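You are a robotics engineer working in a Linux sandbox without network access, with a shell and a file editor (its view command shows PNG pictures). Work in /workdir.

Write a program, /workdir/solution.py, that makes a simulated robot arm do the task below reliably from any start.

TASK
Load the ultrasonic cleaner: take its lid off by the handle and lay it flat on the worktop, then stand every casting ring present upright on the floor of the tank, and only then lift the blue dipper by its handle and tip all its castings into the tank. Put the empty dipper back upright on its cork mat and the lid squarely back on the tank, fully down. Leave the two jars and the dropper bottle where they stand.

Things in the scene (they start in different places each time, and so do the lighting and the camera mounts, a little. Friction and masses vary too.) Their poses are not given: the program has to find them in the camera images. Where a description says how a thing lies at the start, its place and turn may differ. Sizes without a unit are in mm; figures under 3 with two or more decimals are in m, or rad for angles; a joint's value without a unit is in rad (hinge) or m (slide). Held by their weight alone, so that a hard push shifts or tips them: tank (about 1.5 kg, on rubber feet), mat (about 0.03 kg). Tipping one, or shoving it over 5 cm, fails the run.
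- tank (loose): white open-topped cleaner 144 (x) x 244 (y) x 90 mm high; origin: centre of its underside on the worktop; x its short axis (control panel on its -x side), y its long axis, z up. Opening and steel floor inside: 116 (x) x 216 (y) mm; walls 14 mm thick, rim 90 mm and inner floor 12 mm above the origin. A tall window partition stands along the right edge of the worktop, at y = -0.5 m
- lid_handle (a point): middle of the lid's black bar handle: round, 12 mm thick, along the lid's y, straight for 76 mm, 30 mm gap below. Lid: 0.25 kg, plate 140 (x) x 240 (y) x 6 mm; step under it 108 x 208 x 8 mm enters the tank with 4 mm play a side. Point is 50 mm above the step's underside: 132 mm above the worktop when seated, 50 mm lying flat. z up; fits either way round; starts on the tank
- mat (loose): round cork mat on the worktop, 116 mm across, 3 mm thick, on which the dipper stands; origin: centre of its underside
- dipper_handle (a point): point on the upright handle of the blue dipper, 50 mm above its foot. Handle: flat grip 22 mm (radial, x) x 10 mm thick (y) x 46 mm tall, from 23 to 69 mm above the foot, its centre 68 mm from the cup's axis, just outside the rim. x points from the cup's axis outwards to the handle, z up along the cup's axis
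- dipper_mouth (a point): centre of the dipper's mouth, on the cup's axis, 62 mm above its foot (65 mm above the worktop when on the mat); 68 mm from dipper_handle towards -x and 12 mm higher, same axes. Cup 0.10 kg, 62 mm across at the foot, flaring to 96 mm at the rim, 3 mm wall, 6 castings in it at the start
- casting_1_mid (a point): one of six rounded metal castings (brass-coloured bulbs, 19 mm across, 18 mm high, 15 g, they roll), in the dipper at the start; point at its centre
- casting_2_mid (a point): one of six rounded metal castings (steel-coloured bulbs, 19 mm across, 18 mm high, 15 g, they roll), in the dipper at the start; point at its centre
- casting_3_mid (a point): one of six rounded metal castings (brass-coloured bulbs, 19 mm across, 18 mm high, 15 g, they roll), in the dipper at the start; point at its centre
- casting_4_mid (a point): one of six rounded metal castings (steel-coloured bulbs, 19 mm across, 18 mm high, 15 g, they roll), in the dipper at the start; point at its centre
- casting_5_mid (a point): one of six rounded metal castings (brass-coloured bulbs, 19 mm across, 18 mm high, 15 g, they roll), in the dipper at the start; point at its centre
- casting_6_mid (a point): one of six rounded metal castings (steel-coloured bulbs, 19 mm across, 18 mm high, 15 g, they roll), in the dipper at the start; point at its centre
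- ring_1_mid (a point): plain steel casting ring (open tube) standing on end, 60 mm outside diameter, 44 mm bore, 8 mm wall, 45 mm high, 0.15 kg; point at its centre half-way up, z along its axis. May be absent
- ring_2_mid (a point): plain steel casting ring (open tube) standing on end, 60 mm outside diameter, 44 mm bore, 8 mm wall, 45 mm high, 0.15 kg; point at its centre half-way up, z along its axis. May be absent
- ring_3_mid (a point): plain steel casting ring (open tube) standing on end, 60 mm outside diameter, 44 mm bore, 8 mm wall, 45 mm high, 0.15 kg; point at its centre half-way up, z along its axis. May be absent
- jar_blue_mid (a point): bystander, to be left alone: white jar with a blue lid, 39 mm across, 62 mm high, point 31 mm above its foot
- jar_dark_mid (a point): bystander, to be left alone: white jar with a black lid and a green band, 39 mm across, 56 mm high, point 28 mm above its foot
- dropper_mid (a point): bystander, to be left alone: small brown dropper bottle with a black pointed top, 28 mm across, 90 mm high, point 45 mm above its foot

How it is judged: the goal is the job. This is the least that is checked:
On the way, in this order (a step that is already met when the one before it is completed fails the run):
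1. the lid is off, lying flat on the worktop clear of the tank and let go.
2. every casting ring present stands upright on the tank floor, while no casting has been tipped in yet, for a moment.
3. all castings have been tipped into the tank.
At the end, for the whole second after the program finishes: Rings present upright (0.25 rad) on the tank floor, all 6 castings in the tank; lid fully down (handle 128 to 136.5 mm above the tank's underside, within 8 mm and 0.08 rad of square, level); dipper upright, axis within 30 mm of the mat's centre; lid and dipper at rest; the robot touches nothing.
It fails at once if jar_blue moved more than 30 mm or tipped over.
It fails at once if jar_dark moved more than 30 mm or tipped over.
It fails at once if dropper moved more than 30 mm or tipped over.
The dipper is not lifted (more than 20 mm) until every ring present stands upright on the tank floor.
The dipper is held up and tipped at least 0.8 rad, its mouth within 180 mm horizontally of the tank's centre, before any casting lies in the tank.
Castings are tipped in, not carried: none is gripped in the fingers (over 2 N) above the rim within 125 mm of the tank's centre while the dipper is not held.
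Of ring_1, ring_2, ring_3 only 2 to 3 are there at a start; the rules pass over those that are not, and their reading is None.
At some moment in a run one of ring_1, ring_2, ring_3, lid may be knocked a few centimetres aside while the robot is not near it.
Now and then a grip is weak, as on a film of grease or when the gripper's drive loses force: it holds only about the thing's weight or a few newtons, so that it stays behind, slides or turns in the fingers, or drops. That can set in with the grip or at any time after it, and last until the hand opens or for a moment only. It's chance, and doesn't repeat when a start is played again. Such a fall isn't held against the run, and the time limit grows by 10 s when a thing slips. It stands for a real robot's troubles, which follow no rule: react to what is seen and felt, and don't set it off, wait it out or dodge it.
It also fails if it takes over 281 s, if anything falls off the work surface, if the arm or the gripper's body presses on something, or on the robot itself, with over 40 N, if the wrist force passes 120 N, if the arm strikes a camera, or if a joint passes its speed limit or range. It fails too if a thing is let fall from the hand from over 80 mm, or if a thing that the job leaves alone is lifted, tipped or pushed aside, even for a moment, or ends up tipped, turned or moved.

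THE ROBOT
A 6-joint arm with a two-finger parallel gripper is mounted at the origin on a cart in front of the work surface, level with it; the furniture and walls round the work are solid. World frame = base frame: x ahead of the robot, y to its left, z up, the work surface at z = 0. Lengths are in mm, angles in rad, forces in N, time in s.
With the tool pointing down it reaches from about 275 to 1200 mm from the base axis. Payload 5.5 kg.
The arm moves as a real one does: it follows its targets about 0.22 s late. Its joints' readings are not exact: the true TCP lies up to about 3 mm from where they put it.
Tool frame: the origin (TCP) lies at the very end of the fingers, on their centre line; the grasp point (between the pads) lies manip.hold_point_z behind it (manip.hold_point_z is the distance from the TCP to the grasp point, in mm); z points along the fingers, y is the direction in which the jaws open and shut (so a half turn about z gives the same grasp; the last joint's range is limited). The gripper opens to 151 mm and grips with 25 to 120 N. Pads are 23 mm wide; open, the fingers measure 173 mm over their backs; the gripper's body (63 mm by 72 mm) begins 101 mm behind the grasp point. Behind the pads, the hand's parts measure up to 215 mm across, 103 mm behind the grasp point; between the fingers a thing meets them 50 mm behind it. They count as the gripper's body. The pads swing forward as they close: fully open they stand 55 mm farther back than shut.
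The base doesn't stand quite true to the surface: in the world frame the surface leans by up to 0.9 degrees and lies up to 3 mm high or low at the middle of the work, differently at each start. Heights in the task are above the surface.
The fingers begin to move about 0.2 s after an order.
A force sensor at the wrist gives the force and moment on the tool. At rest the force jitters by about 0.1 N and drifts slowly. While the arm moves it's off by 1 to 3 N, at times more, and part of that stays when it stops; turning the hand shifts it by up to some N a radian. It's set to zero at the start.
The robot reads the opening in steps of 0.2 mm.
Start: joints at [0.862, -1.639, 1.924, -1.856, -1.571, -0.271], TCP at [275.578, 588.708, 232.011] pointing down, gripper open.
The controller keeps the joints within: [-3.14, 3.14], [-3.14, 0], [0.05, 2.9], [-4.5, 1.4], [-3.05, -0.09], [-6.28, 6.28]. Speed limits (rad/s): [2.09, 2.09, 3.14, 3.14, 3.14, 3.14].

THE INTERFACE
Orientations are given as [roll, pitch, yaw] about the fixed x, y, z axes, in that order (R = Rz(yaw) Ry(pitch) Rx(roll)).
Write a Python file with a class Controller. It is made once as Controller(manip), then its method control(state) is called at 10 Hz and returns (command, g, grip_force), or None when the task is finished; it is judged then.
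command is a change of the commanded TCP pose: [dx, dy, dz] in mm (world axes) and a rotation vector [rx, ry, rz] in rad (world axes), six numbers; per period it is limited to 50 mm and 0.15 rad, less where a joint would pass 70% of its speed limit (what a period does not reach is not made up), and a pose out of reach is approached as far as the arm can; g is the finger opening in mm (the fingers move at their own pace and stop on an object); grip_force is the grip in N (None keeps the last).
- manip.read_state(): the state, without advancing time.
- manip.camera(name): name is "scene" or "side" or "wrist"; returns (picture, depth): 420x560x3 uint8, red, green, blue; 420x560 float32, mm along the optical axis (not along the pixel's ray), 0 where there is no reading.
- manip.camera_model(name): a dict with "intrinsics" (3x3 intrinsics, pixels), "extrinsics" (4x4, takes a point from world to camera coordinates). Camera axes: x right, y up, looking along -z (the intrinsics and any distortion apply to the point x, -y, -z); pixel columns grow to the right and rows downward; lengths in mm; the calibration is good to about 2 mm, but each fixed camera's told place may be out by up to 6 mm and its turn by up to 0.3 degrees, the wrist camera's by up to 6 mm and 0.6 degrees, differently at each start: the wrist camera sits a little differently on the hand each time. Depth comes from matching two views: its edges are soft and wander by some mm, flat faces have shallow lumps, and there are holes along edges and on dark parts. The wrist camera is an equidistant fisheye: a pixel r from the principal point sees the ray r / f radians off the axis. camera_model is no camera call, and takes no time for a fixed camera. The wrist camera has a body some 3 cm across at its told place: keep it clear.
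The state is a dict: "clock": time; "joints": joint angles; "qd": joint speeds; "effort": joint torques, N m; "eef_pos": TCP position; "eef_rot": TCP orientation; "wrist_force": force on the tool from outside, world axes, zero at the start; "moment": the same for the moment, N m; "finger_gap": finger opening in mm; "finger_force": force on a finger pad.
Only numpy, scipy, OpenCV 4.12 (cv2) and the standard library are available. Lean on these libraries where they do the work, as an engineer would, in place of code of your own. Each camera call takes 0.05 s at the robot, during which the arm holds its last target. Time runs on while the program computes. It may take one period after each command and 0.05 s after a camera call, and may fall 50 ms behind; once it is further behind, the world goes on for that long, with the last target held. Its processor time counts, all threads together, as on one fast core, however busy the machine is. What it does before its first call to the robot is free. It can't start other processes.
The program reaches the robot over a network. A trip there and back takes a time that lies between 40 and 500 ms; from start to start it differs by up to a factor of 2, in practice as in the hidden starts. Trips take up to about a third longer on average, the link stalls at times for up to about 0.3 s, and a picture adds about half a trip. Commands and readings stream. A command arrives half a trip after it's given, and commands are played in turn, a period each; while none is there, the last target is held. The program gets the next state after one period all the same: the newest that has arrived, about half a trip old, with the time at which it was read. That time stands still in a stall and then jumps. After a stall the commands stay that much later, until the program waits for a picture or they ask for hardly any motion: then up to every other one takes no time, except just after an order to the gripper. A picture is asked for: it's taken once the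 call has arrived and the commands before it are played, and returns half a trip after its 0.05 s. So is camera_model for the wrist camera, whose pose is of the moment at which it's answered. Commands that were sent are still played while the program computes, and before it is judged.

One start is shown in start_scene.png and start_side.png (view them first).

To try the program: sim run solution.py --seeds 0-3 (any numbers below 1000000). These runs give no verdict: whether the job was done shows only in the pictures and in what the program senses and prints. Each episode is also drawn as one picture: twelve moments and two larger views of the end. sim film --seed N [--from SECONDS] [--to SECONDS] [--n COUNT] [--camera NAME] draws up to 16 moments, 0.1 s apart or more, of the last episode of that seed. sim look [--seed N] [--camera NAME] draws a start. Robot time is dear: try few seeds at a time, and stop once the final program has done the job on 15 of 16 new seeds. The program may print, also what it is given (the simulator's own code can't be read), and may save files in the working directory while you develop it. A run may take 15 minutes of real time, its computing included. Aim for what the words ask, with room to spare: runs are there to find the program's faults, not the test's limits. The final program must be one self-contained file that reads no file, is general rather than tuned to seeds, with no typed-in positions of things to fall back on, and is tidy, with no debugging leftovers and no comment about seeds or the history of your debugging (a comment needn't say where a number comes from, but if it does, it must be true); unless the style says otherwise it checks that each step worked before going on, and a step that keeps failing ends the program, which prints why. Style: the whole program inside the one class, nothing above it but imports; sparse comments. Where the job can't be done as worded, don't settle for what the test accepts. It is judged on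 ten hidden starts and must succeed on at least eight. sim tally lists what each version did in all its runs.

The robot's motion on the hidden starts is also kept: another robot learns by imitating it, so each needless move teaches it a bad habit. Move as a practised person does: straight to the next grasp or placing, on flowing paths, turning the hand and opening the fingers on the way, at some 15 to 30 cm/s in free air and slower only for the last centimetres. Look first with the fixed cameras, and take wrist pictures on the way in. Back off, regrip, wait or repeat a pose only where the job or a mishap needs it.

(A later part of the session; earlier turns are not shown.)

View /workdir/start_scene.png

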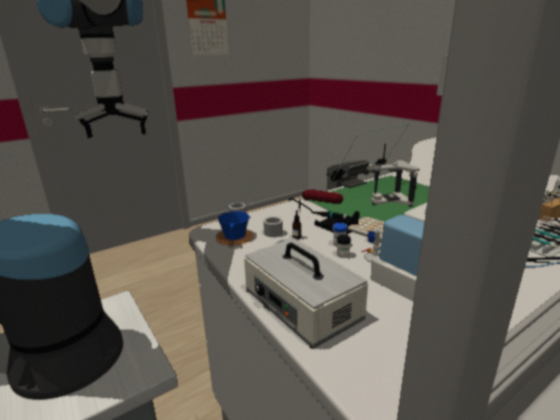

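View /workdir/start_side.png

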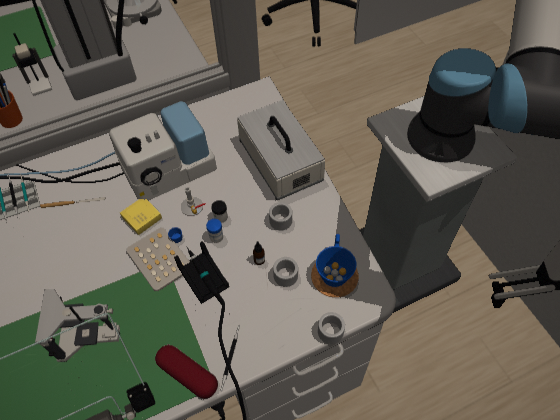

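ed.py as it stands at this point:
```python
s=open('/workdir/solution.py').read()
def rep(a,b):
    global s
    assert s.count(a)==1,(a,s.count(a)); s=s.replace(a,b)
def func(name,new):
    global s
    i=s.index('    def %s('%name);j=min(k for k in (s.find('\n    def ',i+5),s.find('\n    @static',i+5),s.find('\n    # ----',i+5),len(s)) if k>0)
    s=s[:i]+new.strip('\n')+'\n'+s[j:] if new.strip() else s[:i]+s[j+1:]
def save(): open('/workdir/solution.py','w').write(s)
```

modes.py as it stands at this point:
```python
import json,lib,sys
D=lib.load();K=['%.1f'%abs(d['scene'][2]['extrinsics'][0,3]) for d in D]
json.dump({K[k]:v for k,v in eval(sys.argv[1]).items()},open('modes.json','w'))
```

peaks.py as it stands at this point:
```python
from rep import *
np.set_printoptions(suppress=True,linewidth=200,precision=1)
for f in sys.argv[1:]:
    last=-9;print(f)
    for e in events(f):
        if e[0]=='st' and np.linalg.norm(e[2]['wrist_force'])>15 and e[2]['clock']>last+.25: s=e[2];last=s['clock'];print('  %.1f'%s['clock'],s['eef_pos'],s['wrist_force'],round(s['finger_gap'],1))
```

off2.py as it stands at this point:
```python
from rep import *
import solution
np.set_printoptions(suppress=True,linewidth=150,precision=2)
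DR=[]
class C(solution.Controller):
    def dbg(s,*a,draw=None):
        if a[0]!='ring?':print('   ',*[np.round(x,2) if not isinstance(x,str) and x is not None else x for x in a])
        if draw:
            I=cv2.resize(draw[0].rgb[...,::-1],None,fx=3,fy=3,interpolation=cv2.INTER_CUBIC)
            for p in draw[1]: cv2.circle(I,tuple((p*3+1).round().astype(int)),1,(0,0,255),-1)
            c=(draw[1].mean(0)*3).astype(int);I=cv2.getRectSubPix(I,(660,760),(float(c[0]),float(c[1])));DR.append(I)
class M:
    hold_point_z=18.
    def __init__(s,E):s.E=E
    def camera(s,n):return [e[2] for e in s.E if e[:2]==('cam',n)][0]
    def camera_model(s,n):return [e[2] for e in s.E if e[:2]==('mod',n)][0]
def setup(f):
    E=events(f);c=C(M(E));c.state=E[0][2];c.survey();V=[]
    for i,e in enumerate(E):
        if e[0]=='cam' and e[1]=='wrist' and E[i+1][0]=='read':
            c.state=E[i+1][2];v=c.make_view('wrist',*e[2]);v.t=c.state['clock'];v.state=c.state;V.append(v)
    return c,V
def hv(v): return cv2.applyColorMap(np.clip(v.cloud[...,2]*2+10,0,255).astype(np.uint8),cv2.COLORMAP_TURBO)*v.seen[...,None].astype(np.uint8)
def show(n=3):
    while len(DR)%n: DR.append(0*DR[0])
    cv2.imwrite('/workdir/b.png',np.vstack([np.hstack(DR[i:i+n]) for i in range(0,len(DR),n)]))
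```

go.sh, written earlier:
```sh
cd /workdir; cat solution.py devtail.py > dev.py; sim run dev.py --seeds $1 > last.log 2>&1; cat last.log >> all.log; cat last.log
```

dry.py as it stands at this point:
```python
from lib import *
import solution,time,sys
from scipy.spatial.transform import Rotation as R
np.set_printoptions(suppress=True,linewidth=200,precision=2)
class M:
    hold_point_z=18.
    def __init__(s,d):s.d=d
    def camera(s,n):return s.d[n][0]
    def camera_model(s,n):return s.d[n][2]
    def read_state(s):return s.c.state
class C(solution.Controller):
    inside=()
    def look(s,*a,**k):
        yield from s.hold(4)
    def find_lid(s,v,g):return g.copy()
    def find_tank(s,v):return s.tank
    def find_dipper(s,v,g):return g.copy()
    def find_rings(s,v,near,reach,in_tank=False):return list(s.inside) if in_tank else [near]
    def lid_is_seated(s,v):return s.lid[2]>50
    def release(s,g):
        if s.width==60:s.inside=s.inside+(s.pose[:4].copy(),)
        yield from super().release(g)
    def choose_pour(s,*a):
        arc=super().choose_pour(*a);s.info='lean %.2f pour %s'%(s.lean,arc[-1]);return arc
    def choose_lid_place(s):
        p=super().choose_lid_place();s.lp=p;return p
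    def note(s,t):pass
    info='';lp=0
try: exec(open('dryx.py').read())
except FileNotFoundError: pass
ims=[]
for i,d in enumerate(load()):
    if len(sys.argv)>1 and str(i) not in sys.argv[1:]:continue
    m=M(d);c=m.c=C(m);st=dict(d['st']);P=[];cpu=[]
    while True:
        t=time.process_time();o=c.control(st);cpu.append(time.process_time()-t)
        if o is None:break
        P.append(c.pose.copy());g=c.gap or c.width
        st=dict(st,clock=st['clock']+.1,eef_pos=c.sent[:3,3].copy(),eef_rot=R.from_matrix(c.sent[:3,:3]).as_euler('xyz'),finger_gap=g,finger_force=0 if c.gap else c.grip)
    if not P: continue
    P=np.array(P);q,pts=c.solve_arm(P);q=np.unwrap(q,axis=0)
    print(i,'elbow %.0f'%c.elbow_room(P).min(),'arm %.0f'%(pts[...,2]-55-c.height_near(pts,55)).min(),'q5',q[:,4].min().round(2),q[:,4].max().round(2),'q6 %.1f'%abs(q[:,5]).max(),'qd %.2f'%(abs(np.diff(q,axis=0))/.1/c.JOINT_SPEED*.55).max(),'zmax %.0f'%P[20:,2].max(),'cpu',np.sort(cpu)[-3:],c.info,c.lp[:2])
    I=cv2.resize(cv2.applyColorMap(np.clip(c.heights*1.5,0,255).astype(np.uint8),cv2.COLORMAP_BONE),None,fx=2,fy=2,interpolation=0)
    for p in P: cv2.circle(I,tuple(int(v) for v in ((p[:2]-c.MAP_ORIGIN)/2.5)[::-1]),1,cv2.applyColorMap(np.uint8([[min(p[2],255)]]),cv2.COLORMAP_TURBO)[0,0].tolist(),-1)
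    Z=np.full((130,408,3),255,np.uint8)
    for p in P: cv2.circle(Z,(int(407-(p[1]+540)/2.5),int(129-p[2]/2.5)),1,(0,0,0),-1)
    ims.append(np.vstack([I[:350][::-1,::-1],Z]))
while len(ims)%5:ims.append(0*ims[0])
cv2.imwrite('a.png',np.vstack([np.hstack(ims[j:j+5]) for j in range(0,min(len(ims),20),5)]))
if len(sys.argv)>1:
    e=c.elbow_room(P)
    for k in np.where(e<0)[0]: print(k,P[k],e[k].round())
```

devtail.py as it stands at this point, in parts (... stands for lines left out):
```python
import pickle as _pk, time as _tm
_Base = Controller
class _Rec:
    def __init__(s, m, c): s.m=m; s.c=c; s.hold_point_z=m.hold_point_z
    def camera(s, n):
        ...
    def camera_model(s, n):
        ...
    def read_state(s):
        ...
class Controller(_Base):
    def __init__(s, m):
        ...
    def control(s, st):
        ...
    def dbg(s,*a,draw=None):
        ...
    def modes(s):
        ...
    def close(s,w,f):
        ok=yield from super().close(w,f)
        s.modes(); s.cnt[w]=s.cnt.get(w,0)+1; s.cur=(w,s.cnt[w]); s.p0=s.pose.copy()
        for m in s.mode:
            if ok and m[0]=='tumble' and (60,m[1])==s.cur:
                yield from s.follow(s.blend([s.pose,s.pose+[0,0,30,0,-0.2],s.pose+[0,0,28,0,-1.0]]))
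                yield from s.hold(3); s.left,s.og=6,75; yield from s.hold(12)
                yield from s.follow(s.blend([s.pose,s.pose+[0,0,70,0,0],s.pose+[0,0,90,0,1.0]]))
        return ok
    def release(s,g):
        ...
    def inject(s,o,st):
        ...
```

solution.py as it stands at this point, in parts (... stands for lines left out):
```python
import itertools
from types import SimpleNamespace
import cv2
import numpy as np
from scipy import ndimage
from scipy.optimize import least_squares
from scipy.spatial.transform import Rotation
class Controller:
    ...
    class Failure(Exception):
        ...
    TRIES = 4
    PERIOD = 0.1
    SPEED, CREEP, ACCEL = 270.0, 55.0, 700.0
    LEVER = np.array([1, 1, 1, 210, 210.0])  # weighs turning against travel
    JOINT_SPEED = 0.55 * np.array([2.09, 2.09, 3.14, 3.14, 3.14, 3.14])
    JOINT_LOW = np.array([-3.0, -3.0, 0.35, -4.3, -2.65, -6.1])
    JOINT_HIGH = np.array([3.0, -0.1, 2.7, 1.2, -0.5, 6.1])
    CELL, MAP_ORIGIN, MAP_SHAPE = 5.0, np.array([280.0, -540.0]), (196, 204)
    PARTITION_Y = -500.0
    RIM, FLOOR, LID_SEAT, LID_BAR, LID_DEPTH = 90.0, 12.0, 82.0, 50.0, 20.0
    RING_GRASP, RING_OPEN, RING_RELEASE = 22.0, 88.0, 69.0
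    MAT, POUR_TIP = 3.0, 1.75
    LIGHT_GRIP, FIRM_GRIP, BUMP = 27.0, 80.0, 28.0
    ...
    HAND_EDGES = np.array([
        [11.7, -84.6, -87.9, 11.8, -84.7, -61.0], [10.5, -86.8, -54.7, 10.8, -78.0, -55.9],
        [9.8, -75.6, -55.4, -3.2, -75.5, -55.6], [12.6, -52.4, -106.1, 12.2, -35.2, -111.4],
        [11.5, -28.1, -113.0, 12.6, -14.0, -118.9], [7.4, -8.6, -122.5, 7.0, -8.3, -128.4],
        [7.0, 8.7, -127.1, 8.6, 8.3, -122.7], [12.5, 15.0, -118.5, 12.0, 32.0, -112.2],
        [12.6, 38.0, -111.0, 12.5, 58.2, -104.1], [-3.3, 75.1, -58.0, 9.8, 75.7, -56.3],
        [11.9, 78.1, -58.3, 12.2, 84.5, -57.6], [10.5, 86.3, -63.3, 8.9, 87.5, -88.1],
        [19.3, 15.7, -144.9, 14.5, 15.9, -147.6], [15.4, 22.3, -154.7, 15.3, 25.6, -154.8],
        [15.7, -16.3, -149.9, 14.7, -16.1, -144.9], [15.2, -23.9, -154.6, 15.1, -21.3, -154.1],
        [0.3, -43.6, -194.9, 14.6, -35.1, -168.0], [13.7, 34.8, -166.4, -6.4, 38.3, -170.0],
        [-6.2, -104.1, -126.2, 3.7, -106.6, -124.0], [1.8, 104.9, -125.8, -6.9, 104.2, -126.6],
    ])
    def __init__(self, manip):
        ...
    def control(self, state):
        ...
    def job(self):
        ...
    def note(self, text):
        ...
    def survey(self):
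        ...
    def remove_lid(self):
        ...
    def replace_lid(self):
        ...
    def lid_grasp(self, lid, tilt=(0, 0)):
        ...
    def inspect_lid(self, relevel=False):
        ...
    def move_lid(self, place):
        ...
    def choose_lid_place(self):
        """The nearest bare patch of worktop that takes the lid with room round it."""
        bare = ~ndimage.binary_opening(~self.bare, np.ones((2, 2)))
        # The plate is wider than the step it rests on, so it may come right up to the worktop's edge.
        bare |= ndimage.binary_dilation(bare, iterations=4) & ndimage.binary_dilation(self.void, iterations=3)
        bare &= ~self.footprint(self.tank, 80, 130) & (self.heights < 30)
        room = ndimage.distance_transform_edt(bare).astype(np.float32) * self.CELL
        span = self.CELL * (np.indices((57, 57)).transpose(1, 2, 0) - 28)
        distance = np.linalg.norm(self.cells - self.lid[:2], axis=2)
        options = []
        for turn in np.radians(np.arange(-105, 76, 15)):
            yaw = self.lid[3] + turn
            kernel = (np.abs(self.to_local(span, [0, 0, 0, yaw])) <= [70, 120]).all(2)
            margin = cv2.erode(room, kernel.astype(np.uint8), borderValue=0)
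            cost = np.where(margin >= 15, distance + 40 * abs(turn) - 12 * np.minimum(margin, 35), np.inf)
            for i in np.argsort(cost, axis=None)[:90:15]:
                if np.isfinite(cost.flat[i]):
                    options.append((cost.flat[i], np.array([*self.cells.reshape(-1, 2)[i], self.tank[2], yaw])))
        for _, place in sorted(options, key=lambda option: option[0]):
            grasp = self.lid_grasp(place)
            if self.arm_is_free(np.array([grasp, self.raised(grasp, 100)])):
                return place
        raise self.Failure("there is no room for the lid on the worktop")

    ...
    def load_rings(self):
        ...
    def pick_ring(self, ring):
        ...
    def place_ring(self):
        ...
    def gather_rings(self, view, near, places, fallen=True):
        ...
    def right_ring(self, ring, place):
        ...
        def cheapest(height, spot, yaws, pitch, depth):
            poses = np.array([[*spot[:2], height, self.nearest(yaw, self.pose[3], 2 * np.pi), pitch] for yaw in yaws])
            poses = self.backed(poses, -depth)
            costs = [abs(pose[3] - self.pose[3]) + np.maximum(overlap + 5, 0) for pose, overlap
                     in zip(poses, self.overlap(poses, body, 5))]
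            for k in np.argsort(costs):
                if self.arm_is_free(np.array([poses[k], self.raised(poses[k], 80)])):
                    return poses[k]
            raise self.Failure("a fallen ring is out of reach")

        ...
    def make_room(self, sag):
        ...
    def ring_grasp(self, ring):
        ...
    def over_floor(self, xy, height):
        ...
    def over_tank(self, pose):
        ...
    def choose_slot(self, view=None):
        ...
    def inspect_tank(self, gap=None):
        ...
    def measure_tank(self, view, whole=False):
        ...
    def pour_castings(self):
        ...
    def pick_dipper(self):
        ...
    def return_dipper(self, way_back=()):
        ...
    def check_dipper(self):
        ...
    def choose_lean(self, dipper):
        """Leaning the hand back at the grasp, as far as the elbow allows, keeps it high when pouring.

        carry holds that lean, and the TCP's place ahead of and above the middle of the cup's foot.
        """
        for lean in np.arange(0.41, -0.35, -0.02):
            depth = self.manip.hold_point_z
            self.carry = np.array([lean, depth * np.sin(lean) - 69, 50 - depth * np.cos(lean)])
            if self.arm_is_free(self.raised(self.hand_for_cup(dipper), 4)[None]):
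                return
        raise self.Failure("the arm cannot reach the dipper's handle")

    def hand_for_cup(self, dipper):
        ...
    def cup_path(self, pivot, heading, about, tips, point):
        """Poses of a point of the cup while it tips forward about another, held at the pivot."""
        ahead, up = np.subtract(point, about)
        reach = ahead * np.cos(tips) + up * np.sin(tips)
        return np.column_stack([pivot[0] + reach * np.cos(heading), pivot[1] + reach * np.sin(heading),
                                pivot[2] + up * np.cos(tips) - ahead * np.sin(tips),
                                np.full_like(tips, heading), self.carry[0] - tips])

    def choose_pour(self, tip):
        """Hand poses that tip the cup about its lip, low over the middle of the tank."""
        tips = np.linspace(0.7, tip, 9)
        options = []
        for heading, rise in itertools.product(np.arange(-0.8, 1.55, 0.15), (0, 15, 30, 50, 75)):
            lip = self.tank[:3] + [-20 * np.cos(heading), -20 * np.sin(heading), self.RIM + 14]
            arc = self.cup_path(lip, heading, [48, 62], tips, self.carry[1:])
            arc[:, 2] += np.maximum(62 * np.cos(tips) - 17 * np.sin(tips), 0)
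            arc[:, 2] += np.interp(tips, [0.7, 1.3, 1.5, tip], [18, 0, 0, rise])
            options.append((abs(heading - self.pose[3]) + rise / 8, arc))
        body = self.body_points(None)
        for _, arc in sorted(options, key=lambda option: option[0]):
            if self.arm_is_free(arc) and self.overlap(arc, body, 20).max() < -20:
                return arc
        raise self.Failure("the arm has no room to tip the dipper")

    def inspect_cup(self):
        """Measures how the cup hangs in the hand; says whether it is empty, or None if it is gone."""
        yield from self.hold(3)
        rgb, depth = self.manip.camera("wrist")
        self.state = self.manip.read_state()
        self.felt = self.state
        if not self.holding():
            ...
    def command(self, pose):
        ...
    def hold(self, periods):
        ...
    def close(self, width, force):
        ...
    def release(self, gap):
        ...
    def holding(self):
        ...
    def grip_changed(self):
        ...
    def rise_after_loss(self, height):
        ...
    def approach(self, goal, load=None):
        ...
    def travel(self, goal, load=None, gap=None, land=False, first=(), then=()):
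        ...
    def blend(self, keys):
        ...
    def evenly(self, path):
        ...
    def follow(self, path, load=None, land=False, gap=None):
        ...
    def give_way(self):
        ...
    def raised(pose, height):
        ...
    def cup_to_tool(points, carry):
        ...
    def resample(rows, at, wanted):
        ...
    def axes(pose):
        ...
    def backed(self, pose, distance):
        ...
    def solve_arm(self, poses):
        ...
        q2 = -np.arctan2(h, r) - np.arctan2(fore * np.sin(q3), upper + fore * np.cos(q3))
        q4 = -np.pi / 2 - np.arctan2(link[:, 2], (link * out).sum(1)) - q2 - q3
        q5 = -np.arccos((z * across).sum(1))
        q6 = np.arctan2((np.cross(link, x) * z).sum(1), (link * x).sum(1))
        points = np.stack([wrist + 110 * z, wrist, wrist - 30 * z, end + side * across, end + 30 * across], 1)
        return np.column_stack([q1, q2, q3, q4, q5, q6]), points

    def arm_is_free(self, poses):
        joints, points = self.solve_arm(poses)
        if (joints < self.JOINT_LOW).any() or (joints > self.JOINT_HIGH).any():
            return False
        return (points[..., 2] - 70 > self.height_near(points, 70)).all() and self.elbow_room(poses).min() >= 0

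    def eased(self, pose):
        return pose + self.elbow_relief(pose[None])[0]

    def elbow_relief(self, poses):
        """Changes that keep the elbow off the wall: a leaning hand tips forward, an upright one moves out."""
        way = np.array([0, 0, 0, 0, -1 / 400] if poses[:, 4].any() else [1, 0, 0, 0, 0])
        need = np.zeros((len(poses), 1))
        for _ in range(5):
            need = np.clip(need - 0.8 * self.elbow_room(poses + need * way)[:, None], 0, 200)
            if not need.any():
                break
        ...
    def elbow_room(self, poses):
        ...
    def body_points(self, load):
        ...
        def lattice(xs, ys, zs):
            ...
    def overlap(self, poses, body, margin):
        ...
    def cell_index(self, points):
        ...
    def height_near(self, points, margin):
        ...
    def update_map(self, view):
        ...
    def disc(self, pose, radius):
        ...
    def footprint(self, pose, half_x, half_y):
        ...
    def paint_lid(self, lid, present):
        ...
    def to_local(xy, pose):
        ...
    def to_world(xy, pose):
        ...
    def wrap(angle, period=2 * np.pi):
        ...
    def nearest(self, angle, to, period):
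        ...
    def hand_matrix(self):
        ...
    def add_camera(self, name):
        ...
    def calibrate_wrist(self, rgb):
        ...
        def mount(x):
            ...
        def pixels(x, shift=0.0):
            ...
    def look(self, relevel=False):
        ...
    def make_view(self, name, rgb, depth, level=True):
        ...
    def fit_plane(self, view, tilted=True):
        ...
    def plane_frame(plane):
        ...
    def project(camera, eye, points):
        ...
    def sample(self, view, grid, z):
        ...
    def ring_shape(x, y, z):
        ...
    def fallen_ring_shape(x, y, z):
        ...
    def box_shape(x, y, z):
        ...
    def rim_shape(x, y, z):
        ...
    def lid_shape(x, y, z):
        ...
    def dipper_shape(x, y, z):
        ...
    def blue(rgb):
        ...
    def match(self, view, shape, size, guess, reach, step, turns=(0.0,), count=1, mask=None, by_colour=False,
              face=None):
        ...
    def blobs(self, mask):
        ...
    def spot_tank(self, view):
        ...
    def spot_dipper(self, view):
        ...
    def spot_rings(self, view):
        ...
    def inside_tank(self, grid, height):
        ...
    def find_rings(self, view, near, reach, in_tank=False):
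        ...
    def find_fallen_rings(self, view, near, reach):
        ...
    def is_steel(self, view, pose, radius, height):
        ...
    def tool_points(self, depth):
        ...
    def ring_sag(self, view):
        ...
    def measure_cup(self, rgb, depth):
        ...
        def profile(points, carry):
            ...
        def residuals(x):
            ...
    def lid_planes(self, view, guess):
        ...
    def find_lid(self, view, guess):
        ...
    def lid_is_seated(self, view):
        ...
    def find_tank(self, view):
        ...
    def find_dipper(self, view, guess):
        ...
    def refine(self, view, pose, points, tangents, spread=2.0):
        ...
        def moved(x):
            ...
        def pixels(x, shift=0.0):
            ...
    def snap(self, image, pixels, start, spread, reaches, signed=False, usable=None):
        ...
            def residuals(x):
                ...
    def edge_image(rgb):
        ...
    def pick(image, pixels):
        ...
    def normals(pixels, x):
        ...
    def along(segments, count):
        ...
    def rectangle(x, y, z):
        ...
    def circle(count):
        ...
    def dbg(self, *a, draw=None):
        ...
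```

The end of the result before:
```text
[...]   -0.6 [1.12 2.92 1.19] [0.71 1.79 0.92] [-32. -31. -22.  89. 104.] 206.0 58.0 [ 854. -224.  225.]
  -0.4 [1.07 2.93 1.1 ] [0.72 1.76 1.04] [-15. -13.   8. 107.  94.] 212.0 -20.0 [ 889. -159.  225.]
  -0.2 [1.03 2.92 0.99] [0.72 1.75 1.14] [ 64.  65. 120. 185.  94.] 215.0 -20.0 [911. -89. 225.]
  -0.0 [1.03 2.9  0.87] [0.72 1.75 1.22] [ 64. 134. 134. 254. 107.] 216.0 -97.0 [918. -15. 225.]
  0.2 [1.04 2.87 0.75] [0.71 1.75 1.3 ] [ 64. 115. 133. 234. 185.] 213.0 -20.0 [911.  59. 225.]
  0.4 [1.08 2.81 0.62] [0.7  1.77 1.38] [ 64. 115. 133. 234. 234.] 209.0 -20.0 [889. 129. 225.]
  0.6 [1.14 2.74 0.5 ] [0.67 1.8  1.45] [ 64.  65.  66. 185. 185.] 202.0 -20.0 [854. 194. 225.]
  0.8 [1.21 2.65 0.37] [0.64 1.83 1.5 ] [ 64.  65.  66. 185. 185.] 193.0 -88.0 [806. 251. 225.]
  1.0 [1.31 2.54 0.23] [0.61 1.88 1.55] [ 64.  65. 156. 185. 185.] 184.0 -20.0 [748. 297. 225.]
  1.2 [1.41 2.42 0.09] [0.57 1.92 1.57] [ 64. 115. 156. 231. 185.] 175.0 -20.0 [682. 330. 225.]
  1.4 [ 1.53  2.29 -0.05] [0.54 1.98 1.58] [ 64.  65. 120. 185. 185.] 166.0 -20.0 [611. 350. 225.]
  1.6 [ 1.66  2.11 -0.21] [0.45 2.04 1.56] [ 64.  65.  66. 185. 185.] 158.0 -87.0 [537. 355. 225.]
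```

```bash
cd /workdir && export OMP_NUM_THREADS=1 OPENBLAS_NUM_THREADS=1; python3 - <<'E'
from ed import *
func('choose_pour','''
    def choose_pour(self, tip):
        """Hand poses that tip the cup about its lip, as low over the middle of the tank as the arm can go."""
        tips, headings = np.linspace(0.7, tip, 9), np.arange(-0.8, 1.55, 0.15)
        lips = self.tank[:3] + np.column_stack([-20 * np.cos(headings), -20 * np.sin(headings), 0 * headings])
        arcs = np.array([self.cup_path(lip, heading, [48, 62], tips, self.carry[1:])
                         for lip, heading in zip(lips, headings)])
        foot_below_lip = np.maximum(62 * np.cos(tips) - 17 * np.sin(tips), 0)
        arcs[..., 2] += self.RIM + foot_below_lip + np.interp(tips, [0.7, 1.3], [32, 14])
        poses = arcs.reshape(-1, 5)
        rise = np.maximum(self.overlap(poses, self.body_points(None), 20) + 18, 1 - self.arm_room(poses))
        rise = np.maximum.accumulate(rise.reshape(arcs.shape[:2]).clip(0), axis=1)
        arcs[..., 2] += rise
        for k in np.argsort(np.abs(headings - self.pose[3]) + rise[:, -3:].mean(1) / 10):
            if rise[k, -1] < 120 and self.arm_is_free(arcs[k]):
                return arcs[k]
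        raise self.Failure("the arm has no room to tip the dipper")
''')
func('arm_is_free','''
    def arm_is_free(self, poses):
        joints = self.solve_arm(poses)[0]
        if (joints < self.JOINT_LOW).any() or (joints > self.JOINT_HIGH).any():
            return False
        return self.arm_room(poses).min() > 0 and self.elbow_room(poses).min() >= 0

    def arm_room(self, poses):
        """How far the wrist and forearm are above the things on the worktop."""
        points = self.solve_arm(poses)[1]
        return (points[..., 2] - 70 - self.height_near(points, 70)).min(1)
''')
save()
E
python3 dry.py 2>&1 | grep -v Done | cut -c1-170
```

```text
0 elbow -1 arm 108 q5 -1.93 -1.52 q6 2.1 qd 0.50 zmax 217 cpu [0.06 0.38 0.69] lean 0.41 pour [475.57 -94.44 217.15  -0.05  -1.34] [ 452.5 -307.5]
1 elbow -2 arm 106 q5 -1.84 -1.53 q6 2.6 qd 0.48 zmax 223 cpu [0.06 0.34 0.68] lean 0.29 pour [518.01  54.5  219.28   0.25  -1.46] [ 437.5 -272.5]
2 elbow 0 arm 131 q5 -2.19 -1.39 q6 2.8 qd 0.44 zmax 272 cpu [0.08 0.33 0.81] lean 0.41 pour [ 498.1  -183.58  217.15    0.4    -1.34] [1082.5 -122.5]
3 elbow -0 arm 40 q5 -2.31 -1.55 q6 2.3 qd 0.45 zmax 224 cpu [0.06 0.32 0.64] lean 0.09 pour [439.36 -97.13 222.87   0.7   -1.66] [ 457.5 -302.5]
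4 elbow -3 arm 101 q5 -1.83 -1.56 q6 2.2 qd 0.50 zmax 220 cpu [0.06 0.35 0.65] lean 0.27 pour [428.99 -60.84 219.63  -0.05  -1.48] [ 457.5 -287.5]
5 elbow -0 arm 101 q5 -2.28 -1.42 q6 2.3 qd 0.46 zmax 221 cpu [0.08 0.35 0.79] lean 0.27 pour [417.3  -87.54 219.63   0.7   -1.48] [ 467.5 -287.5]
6 elbow -1 arm 131 q5 -2.37 -1.21 q6 3.9 qd 0.48 zmax 217 cpu [0.09 0.33 0.78] lean 0.41 pour [406.41 -99.5  217.15   0.85  -1.34] [ 462.5 -322.5]
7 elbow -5 arm 131 q5 -2.42 -1.48 q6 2.4 qd 0.50 zmax 217 cpu [0.07 0.35 0.71] lean 0.41 pour [414.22 -16.19 217.15   1.15  -1.34] [ 432.5 -277.5]
8 elbow -2 arm 80 q5 -1.97 -1.54 q6 3.0 qd 0.48 zmax 268 cpu [0.1  0.49 0.96] lean 0.17 pour [ 437.23 -112.13  229.14    0.1    -1.58] [1077.5 -132.5]
9 elbow -1 arm 74 q5 -2.31 -1.54 q6 2.3 qd 0.42 zmax 257 cpu [0.07 0.36 0.81] lean 0.05 pour [514.55 -21.11 256.51   0.85  -1.7 ] [ 467.5 -287.5]
10 elbow -1 arm 90 q5 -2.39 -1.37 q6 2.1 qd 0.44 zmax 221 cpu [0.07 0.42 0.81] lean 0.23 pour [ 504.73 -100.25  220.35    0.85   -1.52] [ 452.5 -347.5]
11 elbow -0 arm 131 q5 -2.41 -1.38 q6 2.3 qd 0.45 zmax 229 cpu [0.07 0.39 0.8 ] lean 0.27 pour [ 420.39 -119.7   219.63    0.85   -1.48] [482.5 137.5]
12 elbow -1 arm 98 q5 -2.16 -1.55 q6 2.6 qd 0.44 zmax 224 cpu [0.07 0.45 0.64] lean 0.05 pour [480.4   18.16 223.58   0.7   -1.7 ] [ 467.5 -262.5]
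13 elbow -0 arm 131 q5 -1.82 -1.43 q6 2.8 qd 0.51 zmax 268 cpu [0.07 0.39 0.75] lean 0.41 pour [449.61 -64.33 217.15  -0.05  -1.34] [1067.5 -132.5]
14 elbow -1 arm 16 q5 -2.56 -1.53 q6 3.0 qd 0.55 zmax 273 cpu [0.07 0.35 0.77] lean -0.05 pour [ 489.99 -204.48  258.54    0.85   -1.8 ] [1082.5 -137.5]
15 elbow -2 arm 85 q5 -2.41 -1.43 q6 2.8 qd 0.46 zmax 270 cpu [0.1  0.37 0.75] lean 0.21 pour [ 417.73 -114.4   220.71    0.85   -1.54] [1067.5 -122.5]
16 elbow -3 arm 112 q5 -2.52 -1.28 q6 2.2 qd 0.50 zmax 221 cpu [0.06 0.35 0.65] lean 0.31 pour [ 482.68 -134.23  218.92    1.     -1.44] [ 457.5 -327.5]
17 elbow -11 arm 131 q5 -2.33 -1.53 q6 2.4 qd 0.51 zmax 274 cpu [0.06 0.33 0.64] lean 0.41 pour [ 493.7  -218.16  217.15    0.55   -1.34] [1052.5 -157.5]
18 elbow -5 arm 131 q5 -2.1 -1.49 q6 2.8 qd 0.47 zmax 270 cpu [0.07 0.31 0.72] lean 0.41 pour [ 432.25 -164.17  217.15    0.25   -1.34] [1072.5 -122.5]
19 elbow -1 arm 56 q5 -2.0 -1.56 q6 2.2 qd 0.48 zmax 222 cpu [0.06 0.31 0.6 ] lean 0.13 pour [414.63 -60.35 222.15   0.25  -1.62] [ 452.5 -322.5]
20 elbow -2 arm 101 q5 -2.26 -1.41 q6 2.2 qd 0.44 zmax 220 cpu [0.05 0.31 0.59] lean 0.27 pour [454.27 -75.99 219.63   0.7   -1.48] [ 457.5 -282.5]
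21 elbow -0 arm 40 q5 -1.99 -1.54 q6 2.3 qd 0.48 zmax 223 cpu [0.06 0.31 0.6 ] lean 0.09 pour [437.15  16.77 222.87   0.4   -1.66] [ 462.5 -257.5]
22 elbow -0 arm 43 q5 -2.21 -1.57 q6 2.4 qd 0.43 zmax 277 cpu [0.06 0.31 0.61] lean -0.03 pour [540.95 -12.16 276.94   0.7   -1.78] [ 487.5 -277.5]
23 elbow -0 arm 131 q5 -2.18 -1.52 q6 2.3 qd 0.43 zmax 274 cpu [0.06 0.31 0.63] lean 0.41 pour [ 492.73 -173.97  217.15    0.4    -1.34] [1062.5 -132.5]
24 elbow -2 arm 122 q5 -1.75 -1.56 q6 2.4 qd 0.47 zmax 221 cpu [0.06 0.31 0.62] lean 0.19 pour [519.25 -13.52 221.07  -0.05  -1.56] [ 482.5 -297.5]
25 elbow -0 arm 23 q5 -2.47 -1.56 q6 3.2 qd 0.49 zmax 277 cpu [0.06 0.3  0.61] lean 0.05 pour [ 457.93 -218.26  223.58    0.7    -1.7 ] [1067.5 -147.5]
26 elbow -1 arm 48 q5 -1.85 -1.53 q6 2.4 qd 0.50 zmax 224 cpu [0.06 0.31 0.63] lean 0.11 pour [394.25  62.81 222.51   0.25  -1.64] [ 442.5 -212.5]
27 elbow -1 arm 131 q5 -1.84 -1.41 q6 2.4 qd 0.50 zmax 217 cpu [0.06 0.3  0.59] lean 0.41 pour [482.46 -12.13 217.15  -0.2   -1.34] [ 482.5 -292.5]
```

```bash
cd /workdir && export OMP_NUM_THREADS=1 OPENBLAS_NUM_THREADS=1; python3 - <<'E'
from ed import *
rep('''            if self.arm_is_free(self.raised(self.hand_for_cup(dipper), 4)[None]):
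''','''            if self.arm_is_free(self.hand_for_cup(dipper) + [[0, 0, 4, 0, 0], [0, 0, 40, 0, -0.14]]):
''')
save()
E
python3 dry.py 17 18 7 22 14| grep elbow
sed -i 's/s.pose+\[0,0,28,0,-1.0\]/s.pose+[0,0,28,0,-1.12]/; s/s.pose+\[0,0,90,0,1.0\]/s.pose+[0,0,90,0,1.12]/' devtail.py
python3 modes.py "{8:[['drop',10,1,60,1,12,0]], 4:[['topple',1,1.12]], 2:[['tumble',1]]}"; sh go.sh 2,4,8,22
```

```text
7 elbow -5 arm 131 q5 -2.42 -1.48 q6 2.4 qd 0.50 zmax 217 cpu [0.09 0.31 0.65] lean 0.41 pour [414.22 -16.19 217.15   1.15  -1.34] [ 432.5 -277.5]
14 elbow -1 arm 16 q5 -2.56 -1.53 q6 3.0 qd 0.55 zmax 273 cpu [0.07 0.3  0.57] lean -0.05 pour [ 489.99 -204.48  258.54    0.85   -1.8 ] [1082.5 -137.5]
17 elbow -3 arm 85 q5 -2.35 -1.5 q6 2.4 qd 0.44 zmax 274 cpu [0.06 0.32 0.59] lean 0.21 pour [ 493.3  -218.4   220.71    0.55   -1.54] [1052.5 -157.5]
18 elbow -5 arm 131 q5 -2.1 -1.49 q6 2.8 qd 0.47 zmax 270 cpu [0.06 0.3  0.59] lean 0.41 pour [ 432.25 -164.17  217.15    0.25   -1.34] [1072.5 -122.5]
22 elbow -0 arm 43 q5 -2.21 -1.57 q6 2.4 qd 0.43 zmax 277 cpu [0.06 0.34 0.59] lean -0.03 pour [540.95 -12.16 276.94   0.7   -1.78] [ 487.5 -277.5]
seed 2: ran (78.77 s, 2.98 s of it while the program computed)
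  peaks (forces smoothed over 0.04 s; joint_speed as a share of its limit): {'wrist_N': 52.4, 'joint_speed': 0.51}
  printed:
      0.0 tank 7.7 [ 520.88 -170.66    0.     -0.13]
      0.0 dipper 5.82 [535.02 310.26   3.     3.35]
    LOG /workdir/d/run_407920_23286.pkl
    INJECT [['tumble', 1]]
      5.3 lid 4.17 [ -8.   -10.     0.    -0.11] [0. 0. 1.] [ 520.88 -170.66   82.  ]
      15.3 ring 5.48 5.0 [546.95  46.8    0.     0.  ]
      18.9 WEAK gap 67.8 f 0.0 [547.14  46.44  49.03] [ 0.    0.31 -0.06]
      19.0 WEAK gap 74.9 f 0.0 [547.14  46.43  49.09] [ 0.06  0.34 -0.09]
      19.0 WEAK gap 74.9 f 0.0 [547.14  46.43  49.09] [ 0.06  0.34 -0.09]
      19.2 WEAK gap 75.1 f 0.0 [547.14  46.44  49.12] [-0.08  0.28 -0.03]
      19.3 WEAK gap 75.1 f 0.0 [547.13  46.44  49.13] [-0.07  0.15 -0.11]
      19.4 WEAK gap 75.1 f 0.0 [547.12  46.43  49.12] [ 0.03  0.11 -0.07]
    21.4 s: a ring slipped out
      22.6 ring 10.23 5.98 [495.33 164.28   0.     0.  ]
      22.6 fallen 33.19 [411.83 208.28   0.     0.09] 24.37
      22.6 fallen 9.87 [659.83 -46.22   0.     0.45] 22.62
      22.6 fallen 4.86 [606.83  91.28   0.     0.91] 22.17
      22.6 fallen 14.81 [ 492.09 -206.98   12.      2.08] 16.56
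      22.6 fallen 21.82 [ 433.59 -221.98   12.     -0.12] 14.77
      22.6 fallen 18.86 [ 468.09 -277.48   12.      1.78] 9.13
    22.6 s: a ring lies on its side
      31.7 ring 4.74 4.71 [606.83  88.28   0.     0.  ]
      36.0 tank 3.02 [ 512.09 -180.48   66.     -0.12]
      36.0 sag 1.14
      40.3 ring 5.22 4.73 [494.95 164.8    0.     0.  ]
      45.0 tank 3.03 [ 515.09 -174.48   66.     -0.11]
      45.0 ring 8.25 4.65 [ 522.54 -108.47   12.      0.  ]
      45.0 sag 1.01
      48.3 tank 2.74 [ 513.54 -179.97   66.     -0.11]
      48.3 ring 9.6 6.05 [ 508.64 -245.27   12.      0.  ]
      48.3 ring 11.15 6.56 [ 522.14 -108.77   12.      0.  ]
      48.3 ring 16.12 16.46 [ 547.64 -272.27   12.      0.  ]
      48.3 ring 16.06 16.91 [ 513.14 -173.27    0.      0.  ]
      48.3 ring 16.42 24.61 [ 619.64 -369.77    0.      0.  ]
      48.3 ring 16.67 25.49 [ 376.64 -299.27    0.      0.  ]
      52.0 dipper 5.91 [527.52 308.76   3.     3.37]
      54.8 cup [  0.43 -64.41  33.24] [  0.41 -61.83  33.49] 1 0.6 556
      59.9 cup [  0.4  -65.25  33.25] [  0.41 -61.83  33.49] 1 0.55 0
      69.3 lid 3.49 [-28.    36.     0.     0.94] [0. 0. 1.] [1077.5 -117.5    0. ]
      76.8 lid 3.97 [ 0.    2.    0.   -0.11] [0. 0. 1.] [ 513.14 -180.77   82.  ]
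      76.8 seated [ 0.49  1.27 81.69  0.  ] [95.09 96.38 97.33]
      76.8 dipper 6.53 [535.26 310.02   3.     3.35]
    Done at 76.8 s
seed 4: ran (59.86 s, 2.6 s of it while the program computed)
  peaks (forces smoothed over 0.04 s; joint_speed as a share of its limit): {'wrist_N': 12.76, 'joint_speed': 0.49}
  printed:
      0.0 tank 7.47 [455.43 -61.26   0.    -0.09]
      0.0 dipper 9.59 [475.41 270.17   3.     3.14]
    LOG /workdir/d/run_410856_23287.pkl
    INJECT [['topple', 1, 1.12]]
      4.8 lid 4.12 [ 2.    6.    0.   -0.11] [0. 0. 1.] [455.43 -61.26  82.  ]
      13.0 ring 6.35 5.03 [504.42 158.95   0.     0.  ]
      16.7 tank 3.22 [456.27 -56.72  66.    -0.11]
      16.7 sag 1.76
      24.9 ring 7.47 5.46 [652.92 294.95   0.     0.  ]
      29.6 tank 2.88 [457.77 -55.22  66.    -0.11]
      29.6 ring 9.29 5.28 [465.27  10.78  12.     0.  ]
      29.6 sag 1.81
      32.9 tank 2.89 [457.77 -53.72  66.    -0.11]
      32.9 ring 9.35 5.46 [ 449.92 -122.64   12.      0.  ]
      32.9 ring 9.41 6.32 [464.92  10.86  12.     0.  ]
      32.9 ring 14.79 18.75 [ 367.42 -260.64    0.      0.  ]
      32.9 ring 15.52 18.97 [ 466.42 -253.14    0.      0.  ]
      32.9 ring 15.71 27.36 [ 554.92 -235.14    0.      0.  ]
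      32.9 ring 15.72 16.82 [443.92 -55.14   0.     0.  ]
      36.5 dipper 4.96 [479.91 276.17   3.     3.06]
      39.5 cup [  0.33 -62.69  34.15] [  0.33 -63.17  32.97] 1 0.61 572
      43.9 cup [  0.32 -62.99  33.78] [  0.33 -63.17  32.97] 1 0.54 0
      51.7 lid 4.03 [ 2.    0.    0.   -1.42] [0. 0. 1.] [ 477.5 -307.5    0. ]
      57.9 lid 4.3 [ 0.    0.    0.   -0.12] [0. 0. 1.] [457.42 -53.64  82.  ]
      57.9 seated [ 0.32 -0.36 81.64 -0.  ] [94.71 96.02 96.99]
      57.9 dipper 9.7 [475.52 270.04   3.     3.14]
    Done at 57.9 s
seed 8: ran (71.11 s, 3.38 s of it while the program computed)
  peaks (forces smoothed over 0.04 s; joint_speed as a share of its limit): {'wrist_N': 13.99, 'joint_speed': 0.46}
  printed:
      0.0 tank 7.44 [ 466.04 -109.24    0.      0.06]
      0.0 dipper 6.97 [439.87 296.63   3.     3.14]
    LOG /workdir/d/run_412923_23286.pkl
    INJECT [['drop', 10, 1, 60, 1, 12, 0]]
      4.9 lid 3.83 [-2.    2.    0.    0.04] [0. 0. 1.] [ 466.04 -109.24   82.  ]
      15.4 ring 6.18 6.06 [478.45 183.7    0.     0.  ]
      15.4 ring 9.59 5.71 [553.45 233.2    0.     0.  ]
      19.6 tank 2.8 [ 462.27 -109.87   66.      0.05]
      19.6 sag 0.39
      23.9 ring 4.79 4.63 [552.95 234.7    0.     0.  ]
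      28.4 tank 2.52 [ 463.77 -103.87   66.      0.07]
      28.4 ring 8.24 5.48 [462.66 -37.24  12.     0.  ]
      28.4 sag 0.57
      31.7 tank 2.37 [ 464.16 -107.24   66.      0.05]
      31.7 ring 9.75 6.3 [461.74 -36.98  12.     0.  ]
      31.7 ring 10.04 5.6 [ 469.24 -173.48   12.      0.  ]
      31.7 ring 16.49 17.09 [ 512.74 -192.98   12.      0.  ]
      31.7 ring 15.88 16.85 [ 479.74 -101.48    0.      0.  ]
      35.4 dipper 4.11 [441.37 305.63   3.     3.16]
      38.1 cup [  0.14 -64.19  53.59] [  0.14 -64.19  53.59] 1 0.62 560
    38.1 s: the dipper slipped in the fingers
      38.3 WEAK gap 9.8 f 2.4 [376.93 304.16  57.94] [-0.15  0.73  0.4 ]
      38.4 WEAK gap 9.8 f 2.5 [377.12 304.19  56.38] [0.46 0.53 1.1 ]
      38.5 WEAK gap 9.8 f 2.8 [377.02 304.16  52.  ] [0.18 0.49 0.03]
      38.6 WEAK gap 9.8 f 3.3 [376.97 304.19  47.43] [-0.   0.5  0.5]
      38.7 WEAK gap 10.0 f 2.4 [376.87 304.19  43.34] [-0.48  0.35 -0.27]
      40.6 dipper 5.07 [440.24 305.9    3.     3.17]
      43.2 cup [  0.19 -65.37  32.73] [  0.19 -65.6   32.32] 1 0.62 647
      47.9 cup [  0.17 -66.11  32.99] [  0.19 -65.6   32.32] 1 0.57 0
      57.6 lid 3.78 [ 8.   64.    0.    1.14] [0. 0. 1.] [1077.5 -132.5    0. ]
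    60.0 s: the lid slipped out
      60.2 WEAK gap -0.0 f 0.0 [1077.23  -68.18   86.64] [0.54 0.18 0.89]
      60.2 WEAK gap -0.0 f 0.0 [1077.23  -68.18   86.64] [0.54 0.18 0.89]
      61.3 lid 11.75 [88.    8.    0.    1.23] [0. 0. 1.] [1083.87  -67.22   82.  ]
      61.3 lid 3.31 [24.   -8.    0.    1.15] [-0.  0.  1.] [1058.21  -57.06   -1.11]
    61.3 s: the lid is not seated
      69.3 lid 3.78 [0.   2.   0.   0.03] [0. 0. 1.] [ 464.74 -107.48   82.  ]
      69.3 seated [ 0.08  0.14 81.85 -0.  ] [95.32 96.68 97.68]
      69.3 dipper 7.3 [440.11 296.37   3.     3.14]
    Done at 69.3 s
seed 22: ran (40.98 s, 3.18 s of it while the program computed)
  peaks (forces smoothed over 0.04 s; joint_speed as a share of its limit): {'wrist_N': 20.12, 'joint_speed': 0.25}
  printed:
      0.0 tank 8.7 [562.79   6.24   0.     0.02]
      0.0 dipper 11.42 [394.72 304.74   3.     3.77]
    LOG /workdir/d/run_401225_23286.pkl
      5.3 lid 4.16 [ 6.   -2.    0.    0.02] [0. 0. 1.] [562.79   6.24  82.  ]
      13.6 ring 5.84 4.85 [643.25 186.49   0.     0.  ]
      13.6 ring 11.75 5.43 [544.25 223.99   0.     0.  ]
      17.4 tank 2.9 [566.63   2.92  66.     0.02]
      17.4 sag 1.11
      21.3 ring 5.88 4.65 [542.75 221.99   0.     0.  ]
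      25.3 tank 3.13 [568.13   2.92  66.     0.02]
      25.3 ring 8.35 5.15 [568.13  74.92  12.     0.  ]
      25.3 sag 0.79
      30.0 ring 5.45 4.78 [562.75 376.99   0.     0.  ]
      34.8 tank 2.64 [569.63   3.92  66.     0.02]
      34.8 ring 7.06 5.03 [568.13  74.92  12.     0.  ]
      34.8 ring 7.73 5.75 [569.63   7.42  12.     0.  ]
      34.8 sag 0.96
      38.1 tank 2.8 [568.13   5.42  66.     0.02]
      38.1 ring 6.93 6.0 [569.26   7.78  12.     0.  ]
      38.1 ring 9.94 6.03 [567.76  75.28  12.     0.  ]
      38.1 ring 14.89 17.91 [ 515.26 -203.72    0.      0.  ]
      38.1 ring 16.43 14.61 [569.26   7.78   0.     0.  ]
      38.1 fallen 20.66 [ 421.76 -167.72    0.      1.57] 26.8
      38.1 fallen 10.68 [692.76 128.28   0.     2.6 ] 20.57
      38.1 fallen 33.21 [374.76 -27.72   0.     0.24] 27.34
      38.1 fallen 11.63 [644.26  19.78  12.     0.06] 19.66
      38.1 fallen 13.03 [642.76  64.78  12.     0.  ] 18.52
      38.1 fallen 10.56 [645.26 -39.72  12.     0.06] 19.97
      38.1 fallen 12.27 [905.2  439.27   0.     1.63] 14.76
      38.1 fallen 10.53 [518.7  438.27   0.     2.45] 22.71
      38.1 fallen 10.98 [611.2  440.77   0.     2.48] 22.24
      38.1 fallen 9.56 [493.26  46.78  12.    -0.18] 13.61
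      38.1 fallen 14.36 [494.76 -17.72  12.    -0.06] 14.46
      38.1 fallen 15.4 [637.76  47.78  12.     1.45] 20.99
    Stopped at 37.9 s: a ring is neither standing in the tank nor to be seen
seed 2 drawn, picture: /workdir/pics/film_51_2.png
seed 4 drawn, picture: /workdir/pics/film_51_4.png
seed 8 drawn, picture: /workdir/pics/film_51_8.png
seed 22 drawn, picture: /workdir/pics/film_51_22.png
4 run
```

```bash
cd /workdir && export OMP_NUM_THREADS=1 OPENBLAS_NUM_THREADS=1; python3 peaks.py d/run_407920_23286.pkl d/run_401225_23286.pkl; python3 - <<'E'
from off2 import *
c,V=setup('d/run_401225_23286.pkl');v=V[-1];c.tank=np.array([568.13,5.42,0,.02]);c.state=v.state
print(v.eye[:3,3]);c.measure_tank(v,True)
print(c.match(v, c.ring_shape, (35, 35, 45), np.array([*c.tank[:2],12,0]), 90, 3.0, count=4, mask=c.inside_tank))
cv2.imwrite('a.png',cv2.resize(np.hstack([v.rgb[...,::-1],hv(v)]),None,fx=1.7,fy=1.7))
E
```

View /workdir/a.png

View /workdir/pics/film_51_22.png

```text
d/run_407920_23286.pkl
  16.8 [547.2  46.9  21.6] [-0.8  3.9 27.1] 58.0
  25.6 [600.4  82.5  48.9] [-4.   1.1 15.5] 86.0
  26.2 [600.7  83.1  21. ] [-2.6  7.2 30.4] 58.2
  42.1 [495.2 164.4  22.9] [-4.6 -0.2 14.6] 57.4
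  46.5 [ 507.4 -242.7   34.7] [-5.   2.7 21.3] 57.0
d/run_401225_23286.pkl
  22.8 [543.3 222.1  20.6] [-6.9 -1.3 29.2] 58.4
  35.8 [571.7 -71.9 102.6] [-0.6 13.5 17.6] 58.8
    tank 8.7 [562.79   6.24   0.     0.02]
    dipper 11.42 [394.72 304.74   3.     3.77]
[584.05  16.85 390.37]
    tank 2.8 [568.13   5.42  66.     0.03]
      refine [ 1.1  -2.31 -1.1 ] 0.43 2.76
    ring 6.9 6.07 [569.23   7.61  12.     0.  ]
      refine [ 0.04  0.24 -0.  ] 0.72 2.76
    ring 10.29 6.05 [567.73  75.11  12.     0.  ]
      refine [ 0.4  -0.24 -0.  ] 0.81 2.76
[(np.float32(6.904579), array([569.23,   9.11,  12.  ,   0.  ])), (np.float32(10.291348), array([569.23,  72.11,  12.  ,   0.  ])), (np.float32(17.125505), array([533.23,  39.11,  12.  ,   0.  ])), (np.float32(18.29891), array([605.23,  39.11,  12.  ,   0.  ]))]
```

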